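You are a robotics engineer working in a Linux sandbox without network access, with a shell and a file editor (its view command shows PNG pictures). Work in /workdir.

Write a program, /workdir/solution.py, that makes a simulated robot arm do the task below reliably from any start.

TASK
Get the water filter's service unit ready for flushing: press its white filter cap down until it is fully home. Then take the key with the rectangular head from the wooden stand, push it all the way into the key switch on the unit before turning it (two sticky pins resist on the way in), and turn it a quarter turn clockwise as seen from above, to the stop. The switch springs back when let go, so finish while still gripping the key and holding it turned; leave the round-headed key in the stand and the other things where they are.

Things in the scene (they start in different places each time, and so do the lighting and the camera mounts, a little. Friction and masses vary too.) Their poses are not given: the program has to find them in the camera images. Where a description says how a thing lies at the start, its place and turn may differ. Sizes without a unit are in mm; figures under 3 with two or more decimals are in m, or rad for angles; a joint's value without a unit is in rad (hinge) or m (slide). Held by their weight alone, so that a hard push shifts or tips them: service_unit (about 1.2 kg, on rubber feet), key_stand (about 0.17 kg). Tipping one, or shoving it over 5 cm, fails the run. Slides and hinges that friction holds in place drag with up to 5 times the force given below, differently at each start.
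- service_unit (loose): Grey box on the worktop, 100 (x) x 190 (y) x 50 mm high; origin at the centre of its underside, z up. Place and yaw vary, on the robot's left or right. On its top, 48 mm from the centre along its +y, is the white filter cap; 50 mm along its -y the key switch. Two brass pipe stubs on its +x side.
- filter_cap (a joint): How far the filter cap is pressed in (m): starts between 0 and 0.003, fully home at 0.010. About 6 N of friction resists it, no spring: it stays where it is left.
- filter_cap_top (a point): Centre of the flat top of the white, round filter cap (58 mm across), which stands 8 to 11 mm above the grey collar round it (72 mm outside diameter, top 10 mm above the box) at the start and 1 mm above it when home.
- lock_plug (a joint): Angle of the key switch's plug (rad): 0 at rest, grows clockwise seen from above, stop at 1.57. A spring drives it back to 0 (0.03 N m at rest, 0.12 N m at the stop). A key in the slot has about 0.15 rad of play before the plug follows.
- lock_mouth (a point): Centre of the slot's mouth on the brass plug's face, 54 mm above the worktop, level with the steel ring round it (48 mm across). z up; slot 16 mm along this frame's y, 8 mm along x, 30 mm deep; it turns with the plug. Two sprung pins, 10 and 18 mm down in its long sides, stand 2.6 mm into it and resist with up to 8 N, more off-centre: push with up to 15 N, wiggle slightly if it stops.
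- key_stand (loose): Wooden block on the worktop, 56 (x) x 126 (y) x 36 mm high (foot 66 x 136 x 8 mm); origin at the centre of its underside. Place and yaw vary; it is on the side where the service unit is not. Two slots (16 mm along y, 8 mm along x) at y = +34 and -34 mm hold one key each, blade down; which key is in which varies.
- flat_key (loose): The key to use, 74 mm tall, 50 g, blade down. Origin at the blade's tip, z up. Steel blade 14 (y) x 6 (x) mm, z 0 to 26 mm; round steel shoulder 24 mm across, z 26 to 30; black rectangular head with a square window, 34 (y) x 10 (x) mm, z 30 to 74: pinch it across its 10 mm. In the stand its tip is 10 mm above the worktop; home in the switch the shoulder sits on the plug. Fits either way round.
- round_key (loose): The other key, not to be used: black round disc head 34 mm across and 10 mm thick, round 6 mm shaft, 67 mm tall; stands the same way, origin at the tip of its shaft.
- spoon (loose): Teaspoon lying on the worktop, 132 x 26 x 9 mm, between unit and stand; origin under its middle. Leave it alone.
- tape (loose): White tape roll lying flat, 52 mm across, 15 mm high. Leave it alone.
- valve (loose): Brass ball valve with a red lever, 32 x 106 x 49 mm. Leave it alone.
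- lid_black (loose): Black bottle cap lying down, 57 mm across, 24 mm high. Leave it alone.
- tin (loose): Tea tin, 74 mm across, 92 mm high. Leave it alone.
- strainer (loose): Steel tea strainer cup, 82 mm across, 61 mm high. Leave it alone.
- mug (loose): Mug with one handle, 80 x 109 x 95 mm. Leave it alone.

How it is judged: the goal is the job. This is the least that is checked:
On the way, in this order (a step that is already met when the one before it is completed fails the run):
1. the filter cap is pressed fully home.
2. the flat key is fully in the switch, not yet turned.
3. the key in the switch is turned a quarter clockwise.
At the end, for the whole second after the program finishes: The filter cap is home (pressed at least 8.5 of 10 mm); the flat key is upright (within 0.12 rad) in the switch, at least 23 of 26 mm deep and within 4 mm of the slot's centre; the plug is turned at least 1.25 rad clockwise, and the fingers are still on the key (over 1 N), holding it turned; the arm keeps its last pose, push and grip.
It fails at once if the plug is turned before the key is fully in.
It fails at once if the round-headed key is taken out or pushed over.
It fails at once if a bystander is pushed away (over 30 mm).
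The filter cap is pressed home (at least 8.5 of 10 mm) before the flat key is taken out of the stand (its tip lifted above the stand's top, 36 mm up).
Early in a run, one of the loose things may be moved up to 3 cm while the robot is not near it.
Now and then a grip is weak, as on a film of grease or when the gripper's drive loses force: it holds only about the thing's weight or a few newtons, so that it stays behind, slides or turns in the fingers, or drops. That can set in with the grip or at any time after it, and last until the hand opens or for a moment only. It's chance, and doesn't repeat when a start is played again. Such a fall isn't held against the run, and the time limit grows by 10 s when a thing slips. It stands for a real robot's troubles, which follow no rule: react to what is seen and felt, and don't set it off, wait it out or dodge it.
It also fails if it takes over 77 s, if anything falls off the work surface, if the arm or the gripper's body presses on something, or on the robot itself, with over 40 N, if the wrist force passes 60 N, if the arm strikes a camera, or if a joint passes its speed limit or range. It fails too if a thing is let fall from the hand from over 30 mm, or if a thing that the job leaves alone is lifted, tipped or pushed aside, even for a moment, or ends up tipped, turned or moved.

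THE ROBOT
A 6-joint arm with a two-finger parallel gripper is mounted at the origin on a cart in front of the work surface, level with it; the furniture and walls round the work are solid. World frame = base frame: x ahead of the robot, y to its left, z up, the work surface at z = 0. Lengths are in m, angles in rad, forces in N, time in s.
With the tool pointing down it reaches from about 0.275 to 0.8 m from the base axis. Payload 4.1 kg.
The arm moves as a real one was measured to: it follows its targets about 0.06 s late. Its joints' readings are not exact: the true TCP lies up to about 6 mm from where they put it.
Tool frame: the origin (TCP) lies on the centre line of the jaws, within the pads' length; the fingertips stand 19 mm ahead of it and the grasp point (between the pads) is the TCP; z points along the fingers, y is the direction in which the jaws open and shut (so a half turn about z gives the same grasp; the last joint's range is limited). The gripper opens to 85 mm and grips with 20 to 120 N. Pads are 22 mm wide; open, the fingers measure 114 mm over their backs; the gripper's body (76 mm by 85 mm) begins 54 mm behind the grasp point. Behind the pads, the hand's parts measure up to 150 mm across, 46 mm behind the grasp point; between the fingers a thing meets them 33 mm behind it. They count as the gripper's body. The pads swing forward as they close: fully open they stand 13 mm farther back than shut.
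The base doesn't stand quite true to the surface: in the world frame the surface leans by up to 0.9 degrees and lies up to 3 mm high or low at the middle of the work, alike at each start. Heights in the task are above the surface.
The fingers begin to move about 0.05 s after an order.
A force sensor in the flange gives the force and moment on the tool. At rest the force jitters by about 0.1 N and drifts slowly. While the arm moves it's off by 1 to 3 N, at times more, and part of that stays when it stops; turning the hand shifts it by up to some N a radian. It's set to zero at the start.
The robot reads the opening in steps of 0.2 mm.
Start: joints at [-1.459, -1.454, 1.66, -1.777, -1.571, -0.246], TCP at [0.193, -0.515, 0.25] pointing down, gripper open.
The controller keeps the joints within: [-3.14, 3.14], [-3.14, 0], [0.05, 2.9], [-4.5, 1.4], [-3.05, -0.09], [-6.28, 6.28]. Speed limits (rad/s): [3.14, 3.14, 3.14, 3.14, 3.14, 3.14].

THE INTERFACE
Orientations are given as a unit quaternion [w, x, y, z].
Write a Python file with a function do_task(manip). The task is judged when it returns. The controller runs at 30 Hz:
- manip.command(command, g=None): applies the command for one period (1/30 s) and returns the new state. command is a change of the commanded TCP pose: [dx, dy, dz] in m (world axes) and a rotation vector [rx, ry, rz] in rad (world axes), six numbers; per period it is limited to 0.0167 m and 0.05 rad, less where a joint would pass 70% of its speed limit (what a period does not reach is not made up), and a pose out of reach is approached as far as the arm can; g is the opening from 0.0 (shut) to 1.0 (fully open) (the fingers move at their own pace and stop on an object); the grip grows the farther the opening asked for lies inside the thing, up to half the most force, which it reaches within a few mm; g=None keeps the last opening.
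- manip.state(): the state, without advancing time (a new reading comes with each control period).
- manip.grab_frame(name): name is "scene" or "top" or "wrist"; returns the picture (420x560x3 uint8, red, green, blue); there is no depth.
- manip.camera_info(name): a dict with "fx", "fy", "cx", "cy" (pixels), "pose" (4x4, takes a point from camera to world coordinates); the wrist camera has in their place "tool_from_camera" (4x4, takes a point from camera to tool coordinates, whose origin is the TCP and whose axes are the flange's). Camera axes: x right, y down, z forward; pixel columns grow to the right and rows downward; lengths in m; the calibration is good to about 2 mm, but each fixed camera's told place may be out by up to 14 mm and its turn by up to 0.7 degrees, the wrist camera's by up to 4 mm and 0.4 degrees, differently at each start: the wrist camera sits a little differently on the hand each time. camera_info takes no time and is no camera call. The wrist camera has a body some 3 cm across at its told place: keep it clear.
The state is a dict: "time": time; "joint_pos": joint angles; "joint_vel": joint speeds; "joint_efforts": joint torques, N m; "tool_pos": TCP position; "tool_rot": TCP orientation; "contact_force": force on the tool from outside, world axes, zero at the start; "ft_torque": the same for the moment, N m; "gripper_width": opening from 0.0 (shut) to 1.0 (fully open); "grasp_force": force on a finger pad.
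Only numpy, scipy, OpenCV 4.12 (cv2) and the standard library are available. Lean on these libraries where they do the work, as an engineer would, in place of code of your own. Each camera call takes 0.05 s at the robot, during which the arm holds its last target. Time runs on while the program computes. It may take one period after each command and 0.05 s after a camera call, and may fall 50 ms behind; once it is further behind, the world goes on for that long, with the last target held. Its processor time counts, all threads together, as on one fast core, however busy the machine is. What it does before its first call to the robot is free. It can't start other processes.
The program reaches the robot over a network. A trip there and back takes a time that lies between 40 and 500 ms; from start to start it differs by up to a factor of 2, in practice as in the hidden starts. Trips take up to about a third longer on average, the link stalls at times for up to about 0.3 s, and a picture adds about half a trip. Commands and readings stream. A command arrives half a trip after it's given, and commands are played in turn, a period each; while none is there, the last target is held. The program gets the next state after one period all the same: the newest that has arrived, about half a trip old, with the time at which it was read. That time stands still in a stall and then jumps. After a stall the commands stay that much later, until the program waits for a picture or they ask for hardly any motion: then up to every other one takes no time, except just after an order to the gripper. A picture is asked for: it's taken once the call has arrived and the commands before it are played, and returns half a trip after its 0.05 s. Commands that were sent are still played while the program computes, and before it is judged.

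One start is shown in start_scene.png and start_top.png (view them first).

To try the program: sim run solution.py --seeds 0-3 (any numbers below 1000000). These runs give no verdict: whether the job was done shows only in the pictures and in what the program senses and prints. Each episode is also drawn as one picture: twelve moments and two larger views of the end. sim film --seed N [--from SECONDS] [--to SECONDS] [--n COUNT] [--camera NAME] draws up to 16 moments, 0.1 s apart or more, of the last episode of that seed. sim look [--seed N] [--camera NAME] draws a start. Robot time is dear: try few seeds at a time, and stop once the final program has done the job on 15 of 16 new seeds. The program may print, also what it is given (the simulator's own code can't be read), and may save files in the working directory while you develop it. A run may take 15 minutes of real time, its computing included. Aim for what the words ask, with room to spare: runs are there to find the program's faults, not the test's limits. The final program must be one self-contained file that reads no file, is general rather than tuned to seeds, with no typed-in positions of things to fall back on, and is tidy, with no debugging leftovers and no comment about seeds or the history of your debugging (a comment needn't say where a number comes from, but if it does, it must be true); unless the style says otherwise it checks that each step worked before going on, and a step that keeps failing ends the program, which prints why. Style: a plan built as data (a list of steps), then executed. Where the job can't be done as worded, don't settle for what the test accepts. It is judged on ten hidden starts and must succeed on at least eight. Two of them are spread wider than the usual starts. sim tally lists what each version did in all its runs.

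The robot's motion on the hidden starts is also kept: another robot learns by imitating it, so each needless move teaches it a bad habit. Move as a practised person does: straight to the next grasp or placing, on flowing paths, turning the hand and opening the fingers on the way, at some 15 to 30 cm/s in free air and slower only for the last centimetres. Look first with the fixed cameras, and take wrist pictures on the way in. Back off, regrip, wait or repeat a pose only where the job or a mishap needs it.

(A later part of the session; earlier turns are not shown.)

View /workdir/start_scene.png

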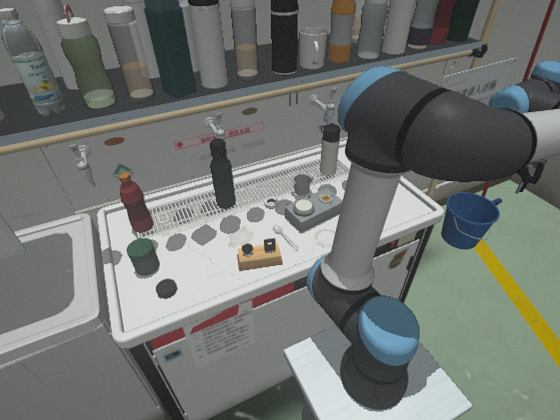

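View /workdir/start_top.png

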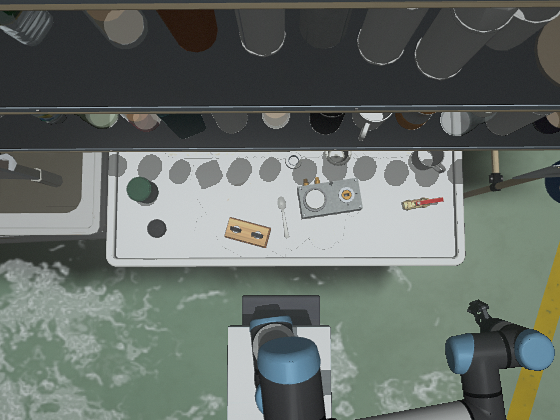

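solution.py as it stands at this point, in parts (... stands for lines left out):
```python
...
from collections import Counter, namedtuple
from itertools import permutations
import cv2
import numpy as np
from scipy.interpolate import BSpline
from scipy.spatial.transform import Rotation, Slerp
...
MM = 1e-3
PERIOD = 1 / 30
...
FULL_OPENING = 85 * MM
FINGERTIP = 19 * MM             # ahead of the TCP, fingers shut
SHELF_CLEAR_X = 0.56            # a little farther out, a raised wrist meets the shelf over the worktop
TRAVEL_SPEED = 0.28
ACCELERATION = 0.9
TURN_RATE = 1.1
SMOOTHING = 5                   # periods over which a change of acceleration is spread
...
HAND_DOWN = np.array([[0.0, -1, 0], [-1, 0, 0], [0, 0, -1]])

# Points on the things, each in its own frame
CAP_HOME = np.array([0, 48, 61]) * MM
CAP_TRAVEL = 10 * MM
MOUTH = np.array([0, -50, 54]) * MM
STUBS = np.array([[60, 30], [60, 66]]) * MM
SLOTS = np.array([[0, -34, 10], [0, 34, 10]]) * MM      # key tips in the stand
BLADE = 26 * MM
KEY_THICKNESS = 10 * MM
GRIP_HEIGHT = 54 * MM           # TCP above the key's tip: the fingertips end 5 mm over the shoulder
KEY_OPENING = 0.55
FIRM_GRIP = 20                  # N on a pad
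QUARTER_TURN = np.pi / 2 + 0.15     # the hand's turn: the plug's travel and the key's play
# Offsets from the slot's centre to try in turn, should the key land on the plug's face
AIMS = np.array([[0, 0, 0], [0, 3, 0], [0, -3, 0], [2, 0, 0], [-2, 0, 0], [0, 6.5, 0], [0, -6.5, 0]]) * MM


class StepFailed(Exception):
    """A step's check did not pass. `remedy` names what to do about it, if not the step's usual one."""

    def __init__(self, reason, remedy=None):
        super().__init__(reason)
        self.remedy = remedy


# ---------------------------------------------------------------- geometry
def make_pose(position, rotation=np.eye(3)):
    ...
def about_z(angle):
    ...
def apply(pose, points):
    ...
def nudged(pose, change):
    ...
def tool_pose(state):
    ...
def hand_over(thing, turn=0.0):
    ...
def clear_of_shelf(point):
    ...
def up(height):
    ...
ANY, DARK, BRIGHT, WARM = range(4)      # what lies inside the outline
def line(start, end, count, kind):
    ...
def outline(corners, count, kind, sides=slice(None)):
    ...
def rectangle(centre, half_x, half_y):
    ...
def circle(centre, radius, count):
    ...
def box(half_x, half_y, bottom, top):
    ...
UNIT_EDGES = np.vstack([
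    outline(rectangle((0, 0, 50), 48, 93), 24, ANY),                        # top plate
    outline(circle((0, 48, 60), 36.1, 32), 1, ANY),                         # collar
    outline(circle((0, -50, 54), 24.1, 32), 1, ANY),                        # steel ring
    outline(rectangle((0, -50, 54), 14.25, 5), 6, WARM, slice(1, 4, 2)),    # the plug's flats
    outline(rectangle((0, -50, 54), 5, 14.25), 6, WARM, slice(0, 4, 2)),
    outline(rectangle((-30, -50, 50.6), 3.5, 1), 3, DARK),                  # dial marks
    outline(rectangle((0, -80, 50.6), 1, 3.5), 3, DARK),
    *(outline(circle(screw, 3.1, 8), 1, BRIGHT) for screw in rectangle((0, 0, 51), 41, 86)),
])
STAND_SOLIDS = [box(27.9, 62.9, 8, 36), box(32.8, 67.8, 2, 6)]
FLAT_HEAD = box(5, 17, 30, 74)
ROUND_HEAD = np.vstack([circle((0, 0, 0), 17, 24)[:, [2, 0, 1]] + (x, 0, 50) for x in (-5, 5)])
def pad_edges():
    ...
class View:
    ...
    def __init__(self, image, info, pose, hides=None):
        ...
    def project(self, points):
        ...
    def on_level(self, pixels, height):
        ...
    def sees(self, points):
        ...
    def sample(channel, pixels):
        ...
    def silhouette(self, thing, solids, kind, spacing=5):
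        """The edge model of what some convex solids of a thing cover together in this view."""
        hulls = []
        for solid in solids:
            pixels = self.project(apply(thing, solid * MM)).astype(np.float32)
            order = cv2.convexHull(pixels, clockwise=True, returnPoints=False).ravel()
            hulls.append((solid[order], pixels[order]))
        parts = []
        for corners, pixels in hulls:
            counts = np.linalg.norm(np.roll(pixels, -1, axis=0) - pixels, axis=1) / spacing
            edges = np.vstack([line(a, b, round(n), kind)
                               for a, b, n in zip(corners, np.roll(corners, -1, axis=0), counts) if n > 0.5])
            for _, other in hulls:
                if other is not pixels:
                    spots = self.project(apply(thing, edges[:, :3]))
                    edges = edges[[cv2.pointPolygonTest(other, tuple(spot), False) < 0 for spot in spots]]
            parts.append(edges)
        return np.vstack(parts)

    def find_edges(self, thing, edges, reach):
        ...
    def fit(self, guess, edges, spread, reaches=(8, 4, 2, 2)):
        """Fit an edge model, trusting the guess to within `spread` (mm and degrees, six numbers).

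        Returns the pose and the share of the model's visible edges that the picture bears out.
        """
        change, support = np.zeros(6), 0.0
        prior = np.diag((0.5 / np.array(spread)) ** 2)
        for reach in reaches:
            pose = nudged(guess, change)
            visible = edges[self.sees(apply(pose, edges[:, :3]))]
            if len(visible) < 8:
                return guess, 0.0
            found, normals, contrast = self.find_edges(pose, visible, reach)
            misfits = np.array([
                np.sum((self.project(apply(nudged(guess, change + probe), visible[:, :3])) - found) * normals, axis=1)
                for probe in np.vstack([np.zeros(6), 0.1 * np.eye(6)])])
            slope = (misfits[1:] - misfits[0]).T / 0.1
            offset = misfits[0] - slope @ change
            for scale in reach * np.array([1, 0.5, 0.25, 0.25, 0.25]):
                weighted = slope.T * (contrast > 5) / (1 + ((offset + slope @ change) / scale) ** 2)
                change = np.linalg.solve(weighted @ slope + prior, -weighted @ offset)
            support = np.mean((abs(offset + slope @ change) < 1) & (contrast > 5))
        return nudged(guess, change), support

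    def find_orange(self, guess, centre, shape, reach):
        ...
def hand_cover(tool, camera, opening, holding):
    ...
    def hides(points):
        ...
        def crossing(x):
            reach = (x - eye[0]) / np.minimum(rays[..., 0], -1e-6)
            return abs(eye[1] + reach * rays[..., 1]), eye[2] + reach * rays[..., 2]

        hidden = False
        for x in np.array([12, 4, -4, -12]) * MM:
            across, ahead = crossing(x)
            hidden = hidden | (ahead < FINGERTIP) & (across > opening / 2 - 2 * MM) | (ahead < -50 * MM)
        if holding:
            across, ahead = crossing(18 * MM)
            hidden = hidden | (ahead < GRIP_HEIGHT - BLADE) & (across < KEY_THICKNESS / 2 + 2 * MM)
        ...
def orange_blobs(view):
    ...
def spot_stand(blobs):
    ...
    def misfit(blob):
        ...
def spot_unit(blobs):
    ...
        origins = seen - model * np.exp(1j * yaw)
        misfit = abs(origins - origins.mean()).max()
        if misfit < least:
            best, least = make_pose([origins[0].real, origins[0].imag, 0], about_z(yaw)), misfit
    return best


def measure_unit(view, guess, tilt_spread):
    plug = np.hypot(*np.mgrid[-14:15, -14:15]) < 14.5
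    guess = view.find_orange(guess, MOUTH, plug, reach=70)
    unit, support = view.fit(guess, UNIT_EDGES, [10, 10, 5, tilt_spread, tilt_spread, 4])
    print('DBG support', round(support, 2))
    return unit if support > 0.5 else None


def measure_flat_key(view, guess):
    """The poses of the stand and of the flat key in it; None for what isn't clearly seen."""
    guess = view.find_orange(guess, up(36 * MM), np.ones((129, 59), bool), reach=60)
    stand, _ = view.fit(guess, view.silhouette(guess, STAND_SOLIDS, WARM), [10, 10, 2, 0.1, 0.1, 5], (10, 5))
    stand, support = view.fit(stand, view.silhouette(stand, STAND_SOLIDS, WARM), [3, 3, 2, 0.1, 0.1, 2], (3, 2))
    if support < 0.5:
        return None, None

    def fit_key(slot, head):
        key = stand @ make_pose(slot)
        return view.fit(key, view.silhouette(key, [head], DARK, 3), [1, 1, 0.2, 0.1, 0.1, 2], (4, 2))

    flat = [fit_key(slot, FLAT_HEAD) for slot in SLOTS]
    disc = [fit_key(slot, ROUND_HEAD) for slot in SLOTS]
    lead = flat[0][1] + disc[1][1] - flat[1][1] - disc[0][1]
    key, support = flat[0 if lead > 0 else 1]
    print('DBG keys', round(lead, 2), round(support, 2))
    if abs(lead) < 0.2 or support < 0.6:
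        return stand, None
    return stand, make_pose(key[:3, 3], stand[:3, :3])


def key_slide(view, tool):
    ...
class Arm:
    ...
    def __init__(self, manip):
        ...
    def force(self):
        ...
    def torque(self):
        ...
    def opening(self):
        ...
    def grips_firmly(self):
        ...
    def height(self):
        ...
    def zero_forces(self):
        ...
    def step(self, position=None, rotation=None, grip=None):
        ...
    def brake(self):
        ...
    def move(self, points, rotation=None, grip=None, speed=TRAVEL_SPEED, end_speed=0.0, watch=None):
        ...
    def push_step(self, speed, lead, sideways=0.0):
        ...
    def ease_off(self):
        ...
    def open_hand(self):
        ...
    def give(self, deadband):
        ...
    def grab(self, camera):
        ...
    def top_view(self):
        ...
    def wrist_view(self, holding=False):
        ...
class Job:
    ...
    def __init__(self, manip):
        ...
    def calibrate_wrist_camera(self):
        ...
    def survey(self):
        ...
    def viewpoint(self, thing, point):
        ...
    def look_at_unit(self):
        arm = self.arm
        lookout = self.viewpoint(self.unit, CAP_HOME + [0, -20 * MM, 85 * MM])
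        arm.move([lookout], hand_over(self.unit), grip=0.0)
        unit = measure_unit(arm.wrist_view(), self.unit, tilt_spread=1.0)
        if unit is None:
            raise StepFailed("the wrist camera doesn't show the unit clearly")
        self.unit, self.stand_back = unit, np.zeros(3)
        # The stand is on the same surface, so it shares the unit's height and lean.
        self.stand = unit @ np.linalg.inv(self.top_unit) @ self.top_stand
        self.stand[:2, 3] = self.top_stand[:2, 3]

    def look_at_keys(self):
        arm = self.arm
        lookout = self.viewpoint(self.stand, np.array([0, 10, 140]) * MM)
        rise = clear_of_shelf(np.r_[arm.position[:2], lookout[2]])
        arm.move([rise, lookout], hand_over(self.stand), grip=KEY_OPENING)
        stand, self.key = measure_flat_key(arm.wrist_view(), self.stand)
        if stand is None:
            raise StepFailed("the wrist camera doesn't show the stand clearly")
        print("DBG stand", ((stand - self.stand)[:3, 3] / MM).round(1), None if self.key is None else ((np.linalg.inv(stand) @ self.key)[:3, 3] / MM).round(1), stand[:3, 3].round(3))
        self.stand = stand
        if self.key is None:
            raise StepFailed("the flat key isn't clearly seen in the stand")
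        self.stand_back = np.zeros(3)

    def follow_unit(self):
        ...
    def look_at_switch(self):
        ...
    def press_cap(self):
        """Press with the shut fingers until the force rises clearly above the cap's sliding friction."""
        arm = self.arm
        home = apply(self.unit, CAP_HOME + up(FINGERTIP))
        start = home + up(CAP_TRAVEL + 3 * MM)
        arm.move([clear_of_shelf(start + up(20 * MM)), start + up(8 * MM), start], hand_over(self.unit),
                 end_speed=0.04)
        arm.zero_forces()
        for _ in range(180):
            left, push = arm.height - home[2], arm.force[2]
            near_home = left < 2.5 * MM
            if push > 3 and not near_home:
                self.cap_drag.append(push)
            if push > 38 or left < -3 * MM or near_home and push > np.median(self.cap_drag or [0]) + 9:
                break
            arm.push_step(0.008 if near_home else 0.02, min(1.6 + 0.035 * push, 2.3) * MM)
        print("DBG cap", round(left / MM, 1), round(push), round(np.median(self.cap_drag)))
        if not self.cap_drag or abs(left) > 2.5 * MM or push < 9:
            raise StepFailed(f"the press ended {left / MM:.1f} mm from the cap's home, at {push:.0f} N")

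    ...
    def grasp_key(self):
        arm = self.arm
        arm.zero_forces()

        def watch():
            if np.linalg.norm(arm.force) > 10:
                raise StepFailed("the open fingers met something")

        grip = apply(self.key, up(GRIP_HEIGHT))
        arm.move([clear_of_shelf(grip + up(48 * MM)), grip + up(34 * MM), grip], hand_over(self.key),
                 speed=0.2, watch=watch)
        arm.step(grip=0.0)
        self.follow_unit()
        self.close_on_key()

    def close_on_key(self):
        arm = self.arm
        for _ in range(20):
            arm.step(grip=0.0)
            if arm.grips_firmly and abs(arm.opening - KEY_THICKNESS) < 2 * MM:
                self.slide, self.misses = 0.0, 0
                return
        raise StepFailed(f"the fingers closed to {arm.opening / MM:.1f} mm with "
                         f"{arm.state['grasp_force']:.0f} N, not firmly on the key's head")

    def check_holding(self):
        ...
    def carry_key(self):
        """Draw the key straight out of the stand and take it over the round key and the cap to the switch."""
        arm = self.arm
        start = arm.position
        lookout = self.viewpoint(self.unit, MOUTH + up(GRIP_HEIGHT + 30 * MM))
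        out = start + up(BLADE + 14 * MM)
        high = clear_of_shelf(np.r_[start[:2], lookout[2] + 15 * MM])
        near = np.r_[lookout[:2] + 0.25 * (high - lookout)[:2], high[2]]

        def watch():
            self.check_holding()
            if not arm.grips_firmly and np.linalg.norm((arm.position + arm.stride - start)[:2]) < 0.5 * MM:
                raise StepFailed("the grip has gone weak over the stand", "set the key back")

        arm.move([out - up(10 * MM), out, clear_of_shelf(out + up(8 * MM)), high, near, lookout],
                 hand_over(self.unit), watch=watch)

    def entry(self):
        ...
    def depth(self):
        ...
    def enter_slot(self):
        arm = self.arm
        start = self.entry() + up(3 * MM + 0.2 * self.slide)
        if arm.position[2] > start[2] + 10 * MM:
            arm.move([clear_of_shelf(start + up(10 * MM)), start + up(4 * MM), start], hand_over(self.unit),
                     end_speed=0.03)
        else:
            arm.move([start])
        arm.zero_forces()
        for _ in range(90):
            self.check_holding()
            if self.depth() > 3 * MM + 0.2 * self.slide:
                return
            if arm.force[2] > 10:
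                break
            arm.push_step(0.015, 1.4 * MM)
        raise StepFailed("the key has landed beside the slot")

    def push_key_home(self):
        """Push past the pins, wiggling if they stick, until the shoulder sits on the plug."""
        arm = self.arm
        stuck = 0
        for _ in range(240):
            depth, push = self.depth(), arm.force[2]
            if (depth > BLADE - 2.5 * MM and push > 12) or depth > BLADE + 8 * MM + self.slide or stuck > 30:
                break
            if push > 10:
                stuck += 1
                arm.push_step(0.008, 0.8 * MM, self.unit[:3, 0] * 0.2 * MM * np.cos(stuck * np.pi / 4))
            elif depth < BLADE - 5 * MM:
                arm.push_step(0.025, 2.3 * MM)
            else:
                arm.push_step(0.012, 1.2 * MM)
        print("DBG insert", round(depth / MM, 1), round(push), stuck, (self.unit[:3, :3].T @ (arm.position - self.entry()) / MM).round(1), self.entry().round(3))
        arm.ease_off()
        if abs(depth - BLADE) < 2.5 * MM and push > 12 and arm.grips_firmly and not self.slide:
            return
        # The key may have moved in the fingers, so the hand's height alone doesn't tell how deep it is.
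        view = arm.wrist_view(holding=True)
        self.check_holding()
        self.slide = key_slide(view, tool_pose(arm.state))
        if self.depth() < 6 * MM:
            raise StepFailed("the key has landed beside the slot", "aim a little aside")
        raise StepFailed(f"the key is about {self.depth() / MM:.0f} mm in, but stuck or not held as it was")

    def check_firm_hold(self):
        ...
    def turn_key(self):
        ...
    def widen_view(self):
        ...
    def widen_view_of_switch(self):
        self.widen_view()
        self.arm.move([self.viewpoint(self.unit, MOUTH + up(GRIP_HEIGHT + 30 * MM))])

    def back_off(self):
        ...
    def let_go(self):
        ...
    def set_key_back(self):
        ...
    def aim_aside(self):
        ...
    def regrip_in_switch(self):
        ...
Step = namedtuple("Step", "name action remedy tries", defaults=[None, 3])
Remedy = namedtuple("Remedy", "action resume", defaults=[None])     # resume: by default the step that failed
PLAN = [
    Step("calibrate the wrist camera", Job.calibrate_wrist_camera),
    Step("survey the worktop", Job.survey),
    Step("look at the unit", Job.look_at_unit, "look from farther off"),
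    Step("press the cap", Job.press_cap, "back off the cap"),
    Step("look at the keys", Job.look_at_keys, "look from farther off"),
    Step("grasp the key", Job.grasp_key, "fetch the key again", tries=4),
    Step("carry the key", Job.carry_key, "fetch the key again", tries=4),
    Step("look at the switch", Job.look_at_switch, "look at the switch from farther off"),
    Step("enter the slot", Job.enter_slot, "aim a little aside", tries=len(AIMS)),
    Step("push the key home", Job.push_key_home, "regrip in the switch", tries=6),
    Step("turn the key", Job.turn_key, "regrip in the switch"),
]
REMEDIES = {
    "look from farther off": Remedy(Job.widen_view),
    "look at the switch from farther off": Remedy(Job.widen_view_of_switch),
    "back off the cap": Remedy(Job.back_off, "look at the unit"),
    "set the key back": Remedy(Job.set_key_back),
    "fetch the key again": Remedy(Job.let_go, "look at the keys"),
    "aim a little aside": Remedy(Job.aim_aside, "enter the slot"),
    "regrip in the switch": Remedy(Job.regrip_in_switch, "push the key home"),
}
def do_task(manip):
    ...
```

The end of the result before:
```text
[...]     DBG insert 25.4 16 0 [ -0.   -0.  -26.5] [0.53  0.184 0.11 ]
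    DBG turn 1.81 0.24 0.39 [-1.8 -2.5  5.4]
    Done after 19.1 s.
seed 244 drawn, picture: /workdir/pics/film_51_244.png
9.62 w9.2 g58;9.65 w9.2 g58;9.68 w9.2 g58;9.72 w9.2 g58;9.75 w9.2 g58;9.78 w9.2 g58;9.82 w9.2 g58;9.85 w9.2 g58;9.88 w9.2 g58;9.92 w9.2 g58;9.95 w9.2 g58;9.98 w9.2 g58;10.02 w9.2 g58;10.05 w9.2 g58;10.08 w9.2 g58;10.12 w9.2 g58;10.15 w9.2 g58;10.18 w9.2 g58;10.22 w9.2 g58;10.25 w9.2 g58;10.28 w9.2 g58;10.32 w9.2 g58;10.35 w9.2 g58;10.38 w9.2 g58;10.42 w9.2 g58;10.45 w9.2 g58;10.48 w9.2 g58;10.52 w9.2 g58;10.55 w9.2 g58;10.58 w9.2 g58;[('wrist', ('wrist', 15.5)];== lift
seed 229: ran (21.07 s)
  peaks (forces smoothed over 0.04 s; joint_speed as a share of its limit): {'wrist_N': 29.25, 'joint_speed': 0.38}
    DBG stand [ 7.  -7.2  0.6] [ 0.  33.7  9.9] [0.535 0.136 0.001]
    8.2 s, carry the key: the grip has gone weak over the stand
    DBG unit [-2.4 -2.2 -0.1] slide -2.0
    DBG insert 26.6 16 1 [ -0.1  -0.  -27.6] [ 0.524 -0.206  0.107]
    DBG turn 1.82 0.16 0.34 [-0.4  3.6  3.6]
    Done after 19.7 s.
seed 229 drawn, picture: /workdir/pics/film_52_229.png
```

```bash
cd /workdir; python3 - <<'E'
s=open("solution.py").read()
s="".join(l for l in s.splitlines(True) if "DBG" not in l)
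def rep(a,b):
    global s
    assert s.count(a)==1,a
    s=s.replace(a,b)
rep('''            if push > 38 or left < -3 * MM or near_home and push > np.median(self.cap_drag or [0]) + 9:
''','''            seated = near_home and push > np.median(self.cap_drag[-8:] or [0]) + 9
            if seated or push > 38 or left < -3 * MM:
''')
rep("[clear_of_shelf(start + up(10 * MM)), start + up(4 * MM), start]","[clear_of_shelf(start + up(8 * MM)), start + up(3 * MM), start]")
rep('''        raise StepFailed(f"the key is about {self.depth() / MM:.0f} mm in, but stuck or not held as it was")''','''        raise StepFailed(f"the key is about {self.depth() / MM:.0f} mm in, but is stuck or has slipped")''')
rep('''def measure_unit(view, guess, tilt_spread):
''','''def measure_unit(view, guess, tilt_spread):
    """The unit's pose, found by its brass plug and fitted by its edges; None if it isn't clearly seen."""
''')
rep('''    flat = [fit_key''','''    # Try both ways in which the keys can stand and see which one the outlines bear out.
    flat = [fit_key''')
rep('''        weighted = slope''' if False else '''            slope = (misfits[1:] - misfits[0]).T / 0.1
''','''            # Reweighted least squares on the linearised misfit, so that shadow edges drop out.
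            slope = (misfits[1:] - misfits[0]).T / 0.1
''')
rep('''        return np.vstack(parts)

    def find''','''        return np.vstack(parts)

    def find''')
rep("            hidden = hidden | (ahead < FINGERTIP) & (across > opening / 2 - 2 * MM) | (ahead < -50 * MM)",
"            finger = (ahead < FINGERTIP) & (across > opening / 2 - 2 * MM)\n            palm = ahead < -50 * MM\n            hidden = hidden | finger | palm")
rep("hidden = hidden | (ahead < GRIP_HEIGHT - BLADE) & (across < KEY_THICKNESS / 2 + 2 * MM)","hidden = hidden | ((ahead < GRIP_HEIGHT - BLADE) & (across < KEY_THICKNESS / 2 + 2 * MM))")
rep('''        stand, self.key = measure_flat_key(arm.wrist_view(), self.stand)''','''        stand, self.key = measure_flat_key(arm.wrist_view(), self.stand)''')
rep('''        self.arm.move([self.viewpoint(self.unit, MOUTH + up(GRIP_HEIGHT + 30 * MM))])''','''        self.arm.move([self.viewpoint(self.unit, OVER_SWITCH)])''')
rep("self.viewpoint(self.unit, MOUTH + up(GRIP_HEIGHT + 30 * MM))","self.viewpoint(self.unit, OVER_SWITCH)")
rep("self.viewpoint(self.unit, CAP_HOME + [0, -20 * MM, 85 * MM])","self.viewpoint(self.unit, OVER_CAP)")
rep("self.viewpoint(self.stand, np.array([0, 10, 140]) * MM)","self.viewpoint(self.stand, OVER_STAND)")
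rep('''BLADE = 26 * MM
''','''
# The key in the hand
BLADE = 26 * MM
''')
rep('''

class StepFailed''','''
# Where the TCP is for the wrist pictures on the way in, each in its thing's frame
OVER_CAP = CAP_HOME + np.array([0, -20, 85]) * MM
OVER_STAND = np.array([0, 10, 140]) * MM
OVER_SWITCH = MOUTH + [0, 0, GRIP_HEIGHT + 30 * MM]


class StepFailed''')
rep('''        arm.step(grip=0.0)
        self.follow_unit()
''','''        arm.step(grip=0.0)
        self.follow_unit()      # while the fingers close
''')
open("solution.py","w").write(s)
E
python3 -m pyflakes solution.py 2>&1 | head; awk 'length>120' solution.py; wc -l solution.py; sed -n '1,65p;/^class Arm/,$p' solution.py
```

```text
817 solution.py
"""Press the filter cap home, then put the flat key in the switch and hold it turned.

The job is the list PLAN at the end of this file; do_task executes it. The top camera
gives rough places, edge models fitted to wrist pictures give exact ones, and the force
sensor guides every contact. Models are written in mm, everything else is in m, rad and N.
"""
from collections import Counter, namedtuple
from itertools import permutations

import cv2
import numpy as np
from scipy.interpolate import BSpline
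from scipy.spatial.transform import Rotation, Slerp

cv2.setNumThreads(1)

MM = 1e-3
PERIOD = 1 / 30

# The hand and its room
FULL_OPENING = 85 * MM
FINGERTIP = 19 * MM             # ahead of the TCP, fingers shut
SHELF_CLEAR_X = 0.56            # a little farther out, a raised wrist meets the shelf over the worktop
TRAVEL_SPEED = 0.28
ACCELERATION = 0.9
TURN_RATE = 1.1
SMOOTHING = 5                   # periods over which a change of acceleration is spread
# The hand points down with its jaws along a thing's x and its camera on the thing's -y side.
HAND_DOWN = np.array([[0.0, -1, 0], [-1, 0, 0], [0, 0, -1]])

# Points on the things, each in its own frame
CAP_HOME = np.array([0, 48, 61]) * MM
CAP_TRAVEL = 10 * MM
MOUTH = np.array([0, -50, 54]) * MM
STUBS = np.array([[60, 30], [60, 66]]) * MM
SLOTS = np.array([[0, -34, 10], [0, 34, 10]]) * MM      # key tips in the stand

# The key in the hand
BLADE = 26 * MM
KEY_THICKNESS = 10 * MM
GRIP_HEIGHT = 54 * MM           # TCP above the key's tip: the fingertips end 5 mm over the shoulder
KEY_OPENING = 0.55
FIRM_GRIP = 20                  # N on a pad
QUARTER_TURN = np.pi / 2 + 0.15     # the hand's turn: the plug's travel and the key's play
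# Offsets from the slot's centre to try in turn, should the key land on the plug's face
AIMS = np.array([[0, 0, 0], [0, 3, 0], [0, -3, 0], [2, 0, 0], [-2, 0, 0], [0, 6.5, 0], [0, -6.5, 0]]) * MM

# Where the TCP is for the wrist pictures on the way in, each in its thing's frame
OVER_CAP = CAP_HOME + np.array([0, -20, 85]) * MM
OVER_STAND = np.array([0, 10, 140]) * MM
OVER_SWITCH = MOUTH + [0, 0, GRIP_HEIGHT + 30 * MM]


class StepFailed(Exception):
    """A step's check did not pass. `remedy` names what to do about it, if not the step's usual one."""

    def __init__(self, reason, remedy=None):
        super().__init__(reason)
        self.remedy = remedy


# ---------------------------------------------------------------- geometry

def make_pose(position, rotation=np.eye(3)):
    pose = np.eye(4)
class Arm:
    """Keeps the commanded pose and the newest state, and moves along smooth paths."""

    def __init__(self, manip):
        self.manip = manip
        self.state = manip.state()
        start = tool_pose(self.state)
        self.position, self.rotation = start[:3, 3], start[:3, :3]
        self.stride = np.zeros(3)
        self.mount = manip.camera_info("wrist")["tool_from_camera"]
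        self.force_zero, self.torque_zero = np.zeros(3), np.zeros(3)

    @property
    def force(self):
        return self.state["contact_force"] - self.force_zero

    @property
    def torque(self):
        return self.state["ft_torque"] - self.torque_zero

    @property
    def opening(self):
        return self.state["gripper_width"] * FULL_OPENING

    @property
    def grips_firmly(self):
        return self.state["grasp_force"] > FIRM_GRIP

    @property
    def height(self):
        return self.state["tool_pos"][2]

    def zero_forces(self):
        self.force_zero, self.torque_zero = self.state["contact_force"], self.state["ft_torque"]

    def step(self, position=None, rotation=None, grip=None):
        position = self.position if position is None else position
        rotation = self.rotation if rotation is None else rotation
        self.stride = position - self.position
        turn = Rotation.from_matrix(rotation @ self.rotation.T).as_rotvec()
        self.state = self.manip.command(np.r_[self.stride, turn], grip)
        self.position, self.rotation = position, rotation

    def brake(self):
        while np.linalg.norm(self.stride) > 1.5 * MM:
            self.step(self.position + 0.5 * self.stride)

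    def move(self, points, rotation=None, grip=None, speed=TRAVEL_SPEED, end_speed=0.0, watch=None):
        """Flow to the last point, rounding the corners at the others. `watch` is called each period."""
        controls = np.vstack([self.position, points])
        degree = min(2, len(controls) - 1)
        knots = np.r_[[0] * degree, np.linspace(0, 1, len(controls) - degree + 1), [1] * degree]
        path = BSpline(knots, controls, degree)(np.linspace(0, 1, 150))
        strides = np.diff(path, axis=0)
        lengths = np.linalg.norm(strides, axis=1) + 1e-9
        arc = np.r_[0, np.cumsum(lengths)]

        # The hand turns while it travels sideways, hardly while it rises or sinks.
        turning = np.linalg.norm(strides * [1, 1, 0.1], axis=1) + 1e-9
        turned = np.r_[0, np.cumsum(turning)] / turning.sum()
        ends = Rotation.from_matrix([self.rotation, self.rotation if rotation is None else rotation])
        speed = min(speed, TURN_RATE * turning.sum() / ((ends[1] * ends[0].inv()).magnitude() + 1e-9))

        bends = np.linalg.norm(np.diff(strides / lengths[:, None], axis=0), axis=1) / lengths[1:]
        limits = np.r_[0, np.minimum(speed ** 2, ACCELERATION / (bends + 1e-9)), end_speed ** 2]
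        speeds = np.sqrt(np.min(limits + 2 * ACCELERATION * abs(arc[:, None] - arc), axis=1))
        times = np.r_[0, np.cumsum(2 * lengths / (speeds[1:] + speeds[:-1]))]
        ticks = PERIOD * np.arange(2 - SMOOTHING, times[-1] / PERIOD + (1 if end_speed else SMOOTHING))
        travelled = np.convolve(np.interp(ticks, times, arc), np.ones(SMOOTHING) / SMOOTHING, "valid")
        if end_speed:
            travelled = np.r_[travelled, np.arange(arc[-1], travelled[-1], -end_speed * PERIOD)[::-1]]

        positions = np.column_stack([np.interp(travelled, arc, axis) for axis in path.T])
        rotations = Slerp([0, 1], ends)(np.interp(travelled, arc, turned).clip(0, 1)).as_matrix()
        for position, orientation in zip(positions, rotations):
            self.step(position, orientation, grip)
            if watch:
                watch()

    def push_step(self, speed, lead, sideways=0.0):
        """One period of a push along the fingers that gives way to side forces.

        The target stays within `lead` of the hand, which bounds the force even when readings are late.
        """
        advance = min(speed * PERIOD, lead - (self.height - self.position[2]))
        self.step(self.position + self.rotation[:, 2] * max(advance, 0) + self.give(1.0) + sideways)

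    def ease_off(self):
        """Take most of the force out of a push."""
        self.step(np.r_[self.position[:2], self.height])

    def open_hand(self):
        for _ in range(30):
            self.step(grip=KEY_OPENING)
            if self.opening > 28 * MM:
                break

    def give(self, deadband):
        """The sideways step that eases side forces above the deadband."""
        side = self.force * [1, 1, 0]
        size = np.linalg.norm(side)
        return side / max(size, 1e-6) * np.clip((size - deadband) * 0.015, 0, 0.15) * MM

    def grab(self, camera):
        image = self.manip.grab_frame(camera)
        self.state = self.manip.state()
        return image, self.manip.camera_info(camera)

    def top_view(self):
        image, info = self.grab("top")
        return View(image, info, info["pose"])

    def wrist_view(self, holding=False):
        self.step()
        image, info = self.grab("wrist")
        tool = tool_pose(self.state)
        return View(image, info, tool @ self.mount, hand_cover(tool, self.mount, self.opening, holding))


# ---------------------------------------------------------------- the steps

class Job:
    """The arm and what is known so far; the methods are the plan's steps and remedies."""

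    def __init__(self, manip):
        self.arm = Arm(manip)
        self.unit = self.stand = self.key = None    # poses in the world
        self.top_unit = self.top_stand = None       # the same as the top camera first saw them
        self.stand_back = np.zeros(3)               # added to a viewpoint after a poor picture
        self.cap_drag = []                          # forces felt while the cap slid
        self.slide = 0.0                            # how far the key has slid out of the fingers
        self.misses = 0                             # times the key has landed beside the slot

    # Finding things

    def calibrate_wrist_camera(self):
        """Correct the camera's told place on the hand by where it sees the open fingers."""
        arm = self.arm
        eye = make_pose(arm.mount[:3, 3])
        edges = pad_edges()
        edges[:, :3] -= eye[:3, 3]
        view = View(*arm.grab("wrist"), arm.mount)
        seen, support = view.fit(eye, edges, [2.5, 2.5, 2.5, 0.3, 0.1, 0.2], (16, 8, 4, 2, 2))
        if support < 0.6:
            raise StepFailed("the wrist camera doesn't show the finger pads clearly")
        arm.mount = eye @ np.linalg.inv(seen) @ arm.mount

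    def survey(self):
        blobs = orange_blobs(self.arm.top_view())
        self.top_unit, self.top_stand = spot_unit(blobs), spot_stand(blobs)
        if self.top_unit is None or self.top_stand is None:
            raise StepFailed("the top camera doesn't show both the unit and the stand")
        self.unit, self.stand = self.top_unit, self.top_stand

    def viewpoint(self, thing, point):
        return clear_of_shelf(apply(thing, point + self.stand_back))

    def look_at_unit(self):
        arm = self.arm
        lookout = self.viewpoint(self.unit, OVER_CAP)
        arm.move([lookout], hand_over(self.unit), grip=0.0)
        unit = measure_unit(arm.wrist_view(), self.unit, tilt_spread=1.0)
        if unit is None:
            raise StepFailed("the wrist camera doesn't show the unit clearly")
        self.unit, self.stand_back = unit, np.zeros(3)
        # The stand is on the same surface, so it shares the unit's height and lean.
        self.stand = unit @ np.linalg.inv(self.top_unit) @ self.top_stand
        self.stand[:2, 3] = self.top_stand[:2, 3]

    def look_at_keys(self):
        arm = self.arm
        lookout = self.viewpoint(self.stand, OVER_STAND)
        rise = clear_of_shelf(np.r_[arm.position[:2], lookout[2]])
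        arm.move([rise, lookout], hand_over(self.stand), grip=KEY_OPENING)
        stand, self.key = measure_flat_key(arm.wrist_view(), self.stand)
        if stand is None:
            raise StepFailed("the wrist camera doesn't show the stand clearly")
        self.stand = stand
        if self.key is None:
            raise StepFailed("the flat key isn't clearly seen in the stand")
        self.stand_back = np.zeros(3)

    def follow_unit(self):
        """If the top camera shows that the unit has been moved, place it by the stand, which then hasn't."""
        now = spot_unit(orange_blobs(self.arm.top_view()))
        if now is not None and np.linalg.norm(apply(now, MOUTH) - apply(self.top_unit, MOUTH)) > 8 * MM:
            self.unit[:2, 3] = (now + self.stand - self.top_stand)[:2, 3]

    def look_at_switch(self):
        view = self.arm.wrist_view(holding=True)
        self.check_holding()
        unit = measure_unit(view, self.unit, tilt_spread=0.2)
        if unit is None:
            raise StepFailed("the wrist camera doesn't show the switch clearly")
        slide = key_slide(view, tool_pose(self.arm.state))
        self.unit, self.stand_back = unit, np.zeros(3)
        self.slide = slide if slide > 5 * MM else 0.0

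    # The cap

    def press_cap(self):
        """Press with the shut fingers until the force rises clearly above the cap's sliding friction."""
        arm = self.arm
        home = apply(self.unit, CAP_HOME + up(FINGERTIP))
        start = home + up(CAP_TRAVEL + 3 * MM)
        arm.move([clear_of_shelf(start + up(20 * MM)), start + up(8 * MM), start], hand_over(self.unit),
                 end_speed=0.04)
        arm.zero_forces()
        for _ in range(180):
            left, push = arm.height - home[2], arm.force[2]
            near_home = left < 2.5 * MM
            if push > 3 and not near_home:
                self.cap_drag.append(push)
            seated = near_home and push > np.median(self.cap_drag[-8:] or [0]) + 9
            if seated or push > 38 or left < -3 * MM:
                break
            arm.push_step(0.008 if near_home else 0.02, min(1.6 + 0.035 * push, 2.3) * MM)
        if not self.cap_drag or abs(left) > 2.5 * MM or push < 9:
            raise StepFailed(f"the press ended {left / MM:.1f} mm from the cap's home, at {push:.0f} N")

    # The key

    def grasp_key(self):
        arm = self.arm
        arm.zero_forces()

        def watch():
            if np.linalg.norm(arm.force) > 10:
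                raise StepFailed("the open fingers met something")

        grip = apply(self.key, up(GRIP_HEIGHT))
        arm.move([clear_of_shelf(grip + up(48 * MM)), grip + up(34 * MM), grip], hand_over(self.key),
                 speed=0.2, watch=watch)
        arm.step(grip=0.0)
        self.follow_unit()      # while the fingers close
        self.close_on_key()

    def close_on_key(self):
        arm = self.arm
        for _ in range(20):
            arm.step(grip=0.0)
            if arm.grips_firmly and abs(arm.opening - KEY_THICKNESS) < 2 * MM:
                self.slide, self.misses = 0.0, 0
                return
        raise StepFailed(f"the fingers closed to {arm.opening / MM:.1f} mm with "
                         f"{arm.state['grasp_force']:.0f} N, not firmly on the key's head")

    def check_holding(self):
        if self.arm.opening < KEY_THICKNESS / 2:
            raise StepFailed("the key has slipped from the fingers", "fetch the key again")

    def carry_key(self):
        """Draw the key straight out of the stand and take it over the round key and the cap to the switch."""
        arm = self.arm
        start = arm.position
        lookout = self.viewpoint(self.unit, OVER_SWITCH)
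        out = start + up(BLADE + 14 * MM)
        high = clear_of_shelf(np.r_[start[:2], lookout[2] + 15 * MM])
        near = np.r_[lookout[:2] + 0.25 * (high - lookout)[:2], high[2]]

        def watch():
            self.check_holding()
            if not arm.grips_firmly and np.linalg.norm((arm.position + arm.stride - start)[:2]) < 0.5 * MM:
                raise StepFailed("the grip has gone weak over the stand", "set the key back")

        arm.move([out - up(10 * MM), out, clear_of_shelf(out + up(8 * MM)), high, near, lookout],
                 hand_over(self.unit), watch=watch)

    def entry(self):
        """Where the TCP is when the key's tip is in the mouth of the slot."""
        return apply(self.unit, MOUTH + up(GRIP_HEIGHT + self.slide) + AIMS[self.misses % len(AIMS)])

    def depth(self):
        return self.entry()[2] - self.arm.height

    def enter_slot(self):
        arm = self.arm
        start = self.entry() + up(3 * MM + 0.2 * self.slide)
        if arm.position[2] > start[2] + 10 * MM:
            arm.move([clear_of_shelf(start + up(8 * MM)), start + up(3 * MM), start], hand_over(self.unit),
                     end_speed=0.03)
        else:
            arm.move([start])
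        arm.zero_forces()
        for _ in range(90):
            self.check_holding()
            if self.depth() > 3 * MM + 0.2 * self.slide:
                return
            if arm.force[2] > 10:
                break
            arm.push_step(0.015, 1.4 * MM)
        raise StepFailed("the key has landed beside the slot")

    def push_key_home(self):
        """Push past the pins, wiggling if they stick, until the shoulder sits on the plug."""
        arm = self.arm
        stuck = 0
        for _ in range(240):
            depth, push = self.depth(), arm.force[2]
            if (depth > BLADE - 2.5 * MM and push > 12) or depth > BLADE + 8 * MM + self.slide or stuck > 30:
                break
            if push > 10:
                stuck += 1
                arm.push_step(0.008, 0.8 * MM, self.unit[:3, 0] * 0.2 * MM * np.cos(stuck * np.pi / 4))
            elif depth < BLADE - 5 * MM:
                arm.push_step(0.025, 2.3 * MM)
            else:
                arm.push_step(0.012, 1.2 * MM)
        arm.ease_off()
        if abs(depth - BLADE) < 2.5 * MM and push > 12 and arm.grips_firmly and not self.slide:
            return
        # The key may have moved in the fingers, so the hand's height alone doesn't tell how deep it is.
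        view = arm.wrist_view(holding=True)
        self.check_holding()
        self.slide = key_slide(view, tool_pose(arm.state))
        if self.depth() < 6 * MM:
            raise StepFailed("the key has landed beside the slot", "aim a little aside")
        raise StepFailed(f"the key is about {self.depth() / MM:.0f} mm in, but is stuck or has slipped")

    def check_firm_hold(self):
        if not self.arm.grips_firmly or self.arm.opening > KEY_THICKNESS + 2 * MM:
            raise StepFailed("the grip has gone weak")

    def turn_key(self):
        """Turn until the torque rises clearly above the spring's, and make sure that it stays there."""
        arm = self.arm
        turn = rate = 0.0
        spring = []
        while turn < QUARTER_TURN or arm.torque[2] < np.median(spring[-10:]) + 0.1:
            self.check_firm_hold()
            if turn > QUARTER_TURN + 0.25:
                raise StepFailed("the switch's stop wasn't felt")
            if turn < QUARTER_TURN:
                spring.append(arm.torque[2])
            rate = min(rate + 0.005, 0.04, max(0.006, (QUARTER_TURN + 0.04 - turn) / 5))
            turn += rate
            arm.step(arm.position + arm.give(3.0), hand_over(self.unit, turn))
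        for _ in range(4):
            arm.step()
        self.check_firm_hold()
        if arm.torque[2] < np.median(spring[-10:]) - 0.03:
            raise StepFailed("the key isn't held against the spring")

    # Remedies

    def widen_view(self):
        self.stand_back = self.stand_back + np.array([-12, 20, 20]) * MM

    def widen_view_of_switch(self):
        self.widen_view()
        self.arm.move([self.viewpoint(self.unit, OVER_SWITCH)])

    def back_off(self):
        self.arm.move([self.arm.position + up(20 * MM)])

    def let_go(self):
        self.arm.open_hand()

    def set_key_back(self):
        """Lower the key into its slot in the stand again and take it afresh."""
        arm = self.arm
        grip = apply(self.key, up(GRIP_HEIGHT))
        for _ in range(90):
            if arm.height < grip[2] + 2 * MM or arm.force[2] > 8:
                break
            arm.push_step(0.03, 2.3 * MM)
        arm.ease_off()
        arm.open_hand()
        arm.move([grip])
        self.close_on_key()

    def aim_aside(self):
        self.arm.move([np.r_[self.arm.position[:2], self.entry()[2] + 3 * MM + 0.2 * self.slide]])
        self.misses += 1

    def regrip_in_switch(self):
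        """Turn back if need be, leave the key standing in the switch and take it afresh."""
        arm = self.arm
        depth = BLADE if self.depth() > BLADE - 5 * MM else self.depth()
        ends = Rotation.from_matrix([arm.rotation, hand_over(self.unit)])
        count = int((ends[1] * ends[0].inv()).magnitude() / 0.028)
        shares = (1 - np.cos(np.linspace(0, np.pi, count + 1)[1:])) / 2
        for share in shares:
            arm.step(arm.position + arm.give(3.0), Slerp([0, 1], ends)(share).as_matrix())
        arm.open_hand()
        arm.move([apply(self.unit, MOUTH + up(GRIP_HEIGHT - depth + 1 * MM))], hand_over(self.unit))
        arm.zero_forces()
        self.slide, self.misses = 0.0, 0
        self.close_on_key()


# ---------------------------------------------------------------- the plan

Step = namedtuple("Step", "name action remedy tries", defaults=[None, 3])
Remedy = namedtuple("Remedy", "action resume", defaults=[None])     # resume: by default the step that failed

PLAN = [
    Step("calibrate the wrist camera", Job.calibrate_wrist_camera),
    Step("survey the worktop", Job.survey),
    Step("look at the unit", Job.look_at_unit, "look from farther off"),
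    Step("press the cap", Job.press_cap, "back off the cap"),
    Step("look at the keys", Job.look_at_keys, "look from farther off"),
    Step("grasp the key", Job.grasp_key, "fetch the key again", tries=4),
    Step("carry the key", Job.carry_key, "fetch the key again", tries=4),
    Step("look at the switch", Job.look_at_switch, "look at the switch from farther off"),
    Step("enter the slot", Job.enter_slot, "aim a little aside", tries=len(AIMS)),
    Step("push the key home", Job.push_key_home, "regrip in the switch", tries=6),
    Step("turn the key", Job.turn_key, "regrip in the switch"),
]

REMEDIES = {
    "look from farther off": Remedy(Job.widen_view),
    "look at the switch from farther off": Remedy(Job.widen_view_of_switch),
    "back off the cap": Remedy(Job.back_off, "look at the unit"),
    "set the key back": Remedy(Job.set_key_back),
    "fetch the key again": Remedy(Job.let_go, "look at the keys"),
    "aim a little aside": Remedy(Job.aim_aside, "enter the slot"),
    "regrip in the switch": Remedy(Job.regrip_in_switch, "push the key home"),
}


def do_task(manip):
    job, failures = Job(manip), Counter()
    names = [step.name for step in PLAN]
    index, remedy = 0, None
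    while index < len(PLAN):
        step = PLAN[index]
        try:
            if remedy:
                remedy.action(job)
                index, remedy = names.index(remedy.resume or step.name), None
            else:
                step.action(job)
                index += 1
        except StepFailed as failure:
            job.arm.brake()
            failures[step.name] += 1
            print(f"{job.arm.state['time']:.1f} s, {step.name}: {failure}")
            if failures[step.name] >= step.tries:
                print(f"Giving up: '{step.name}' keeps failing.")
                return
            remedy = REMEDIES.get(failure.remedy or step.remedy)
    print(f"Done after {job.arm.state['time']:.1f} s.")
```

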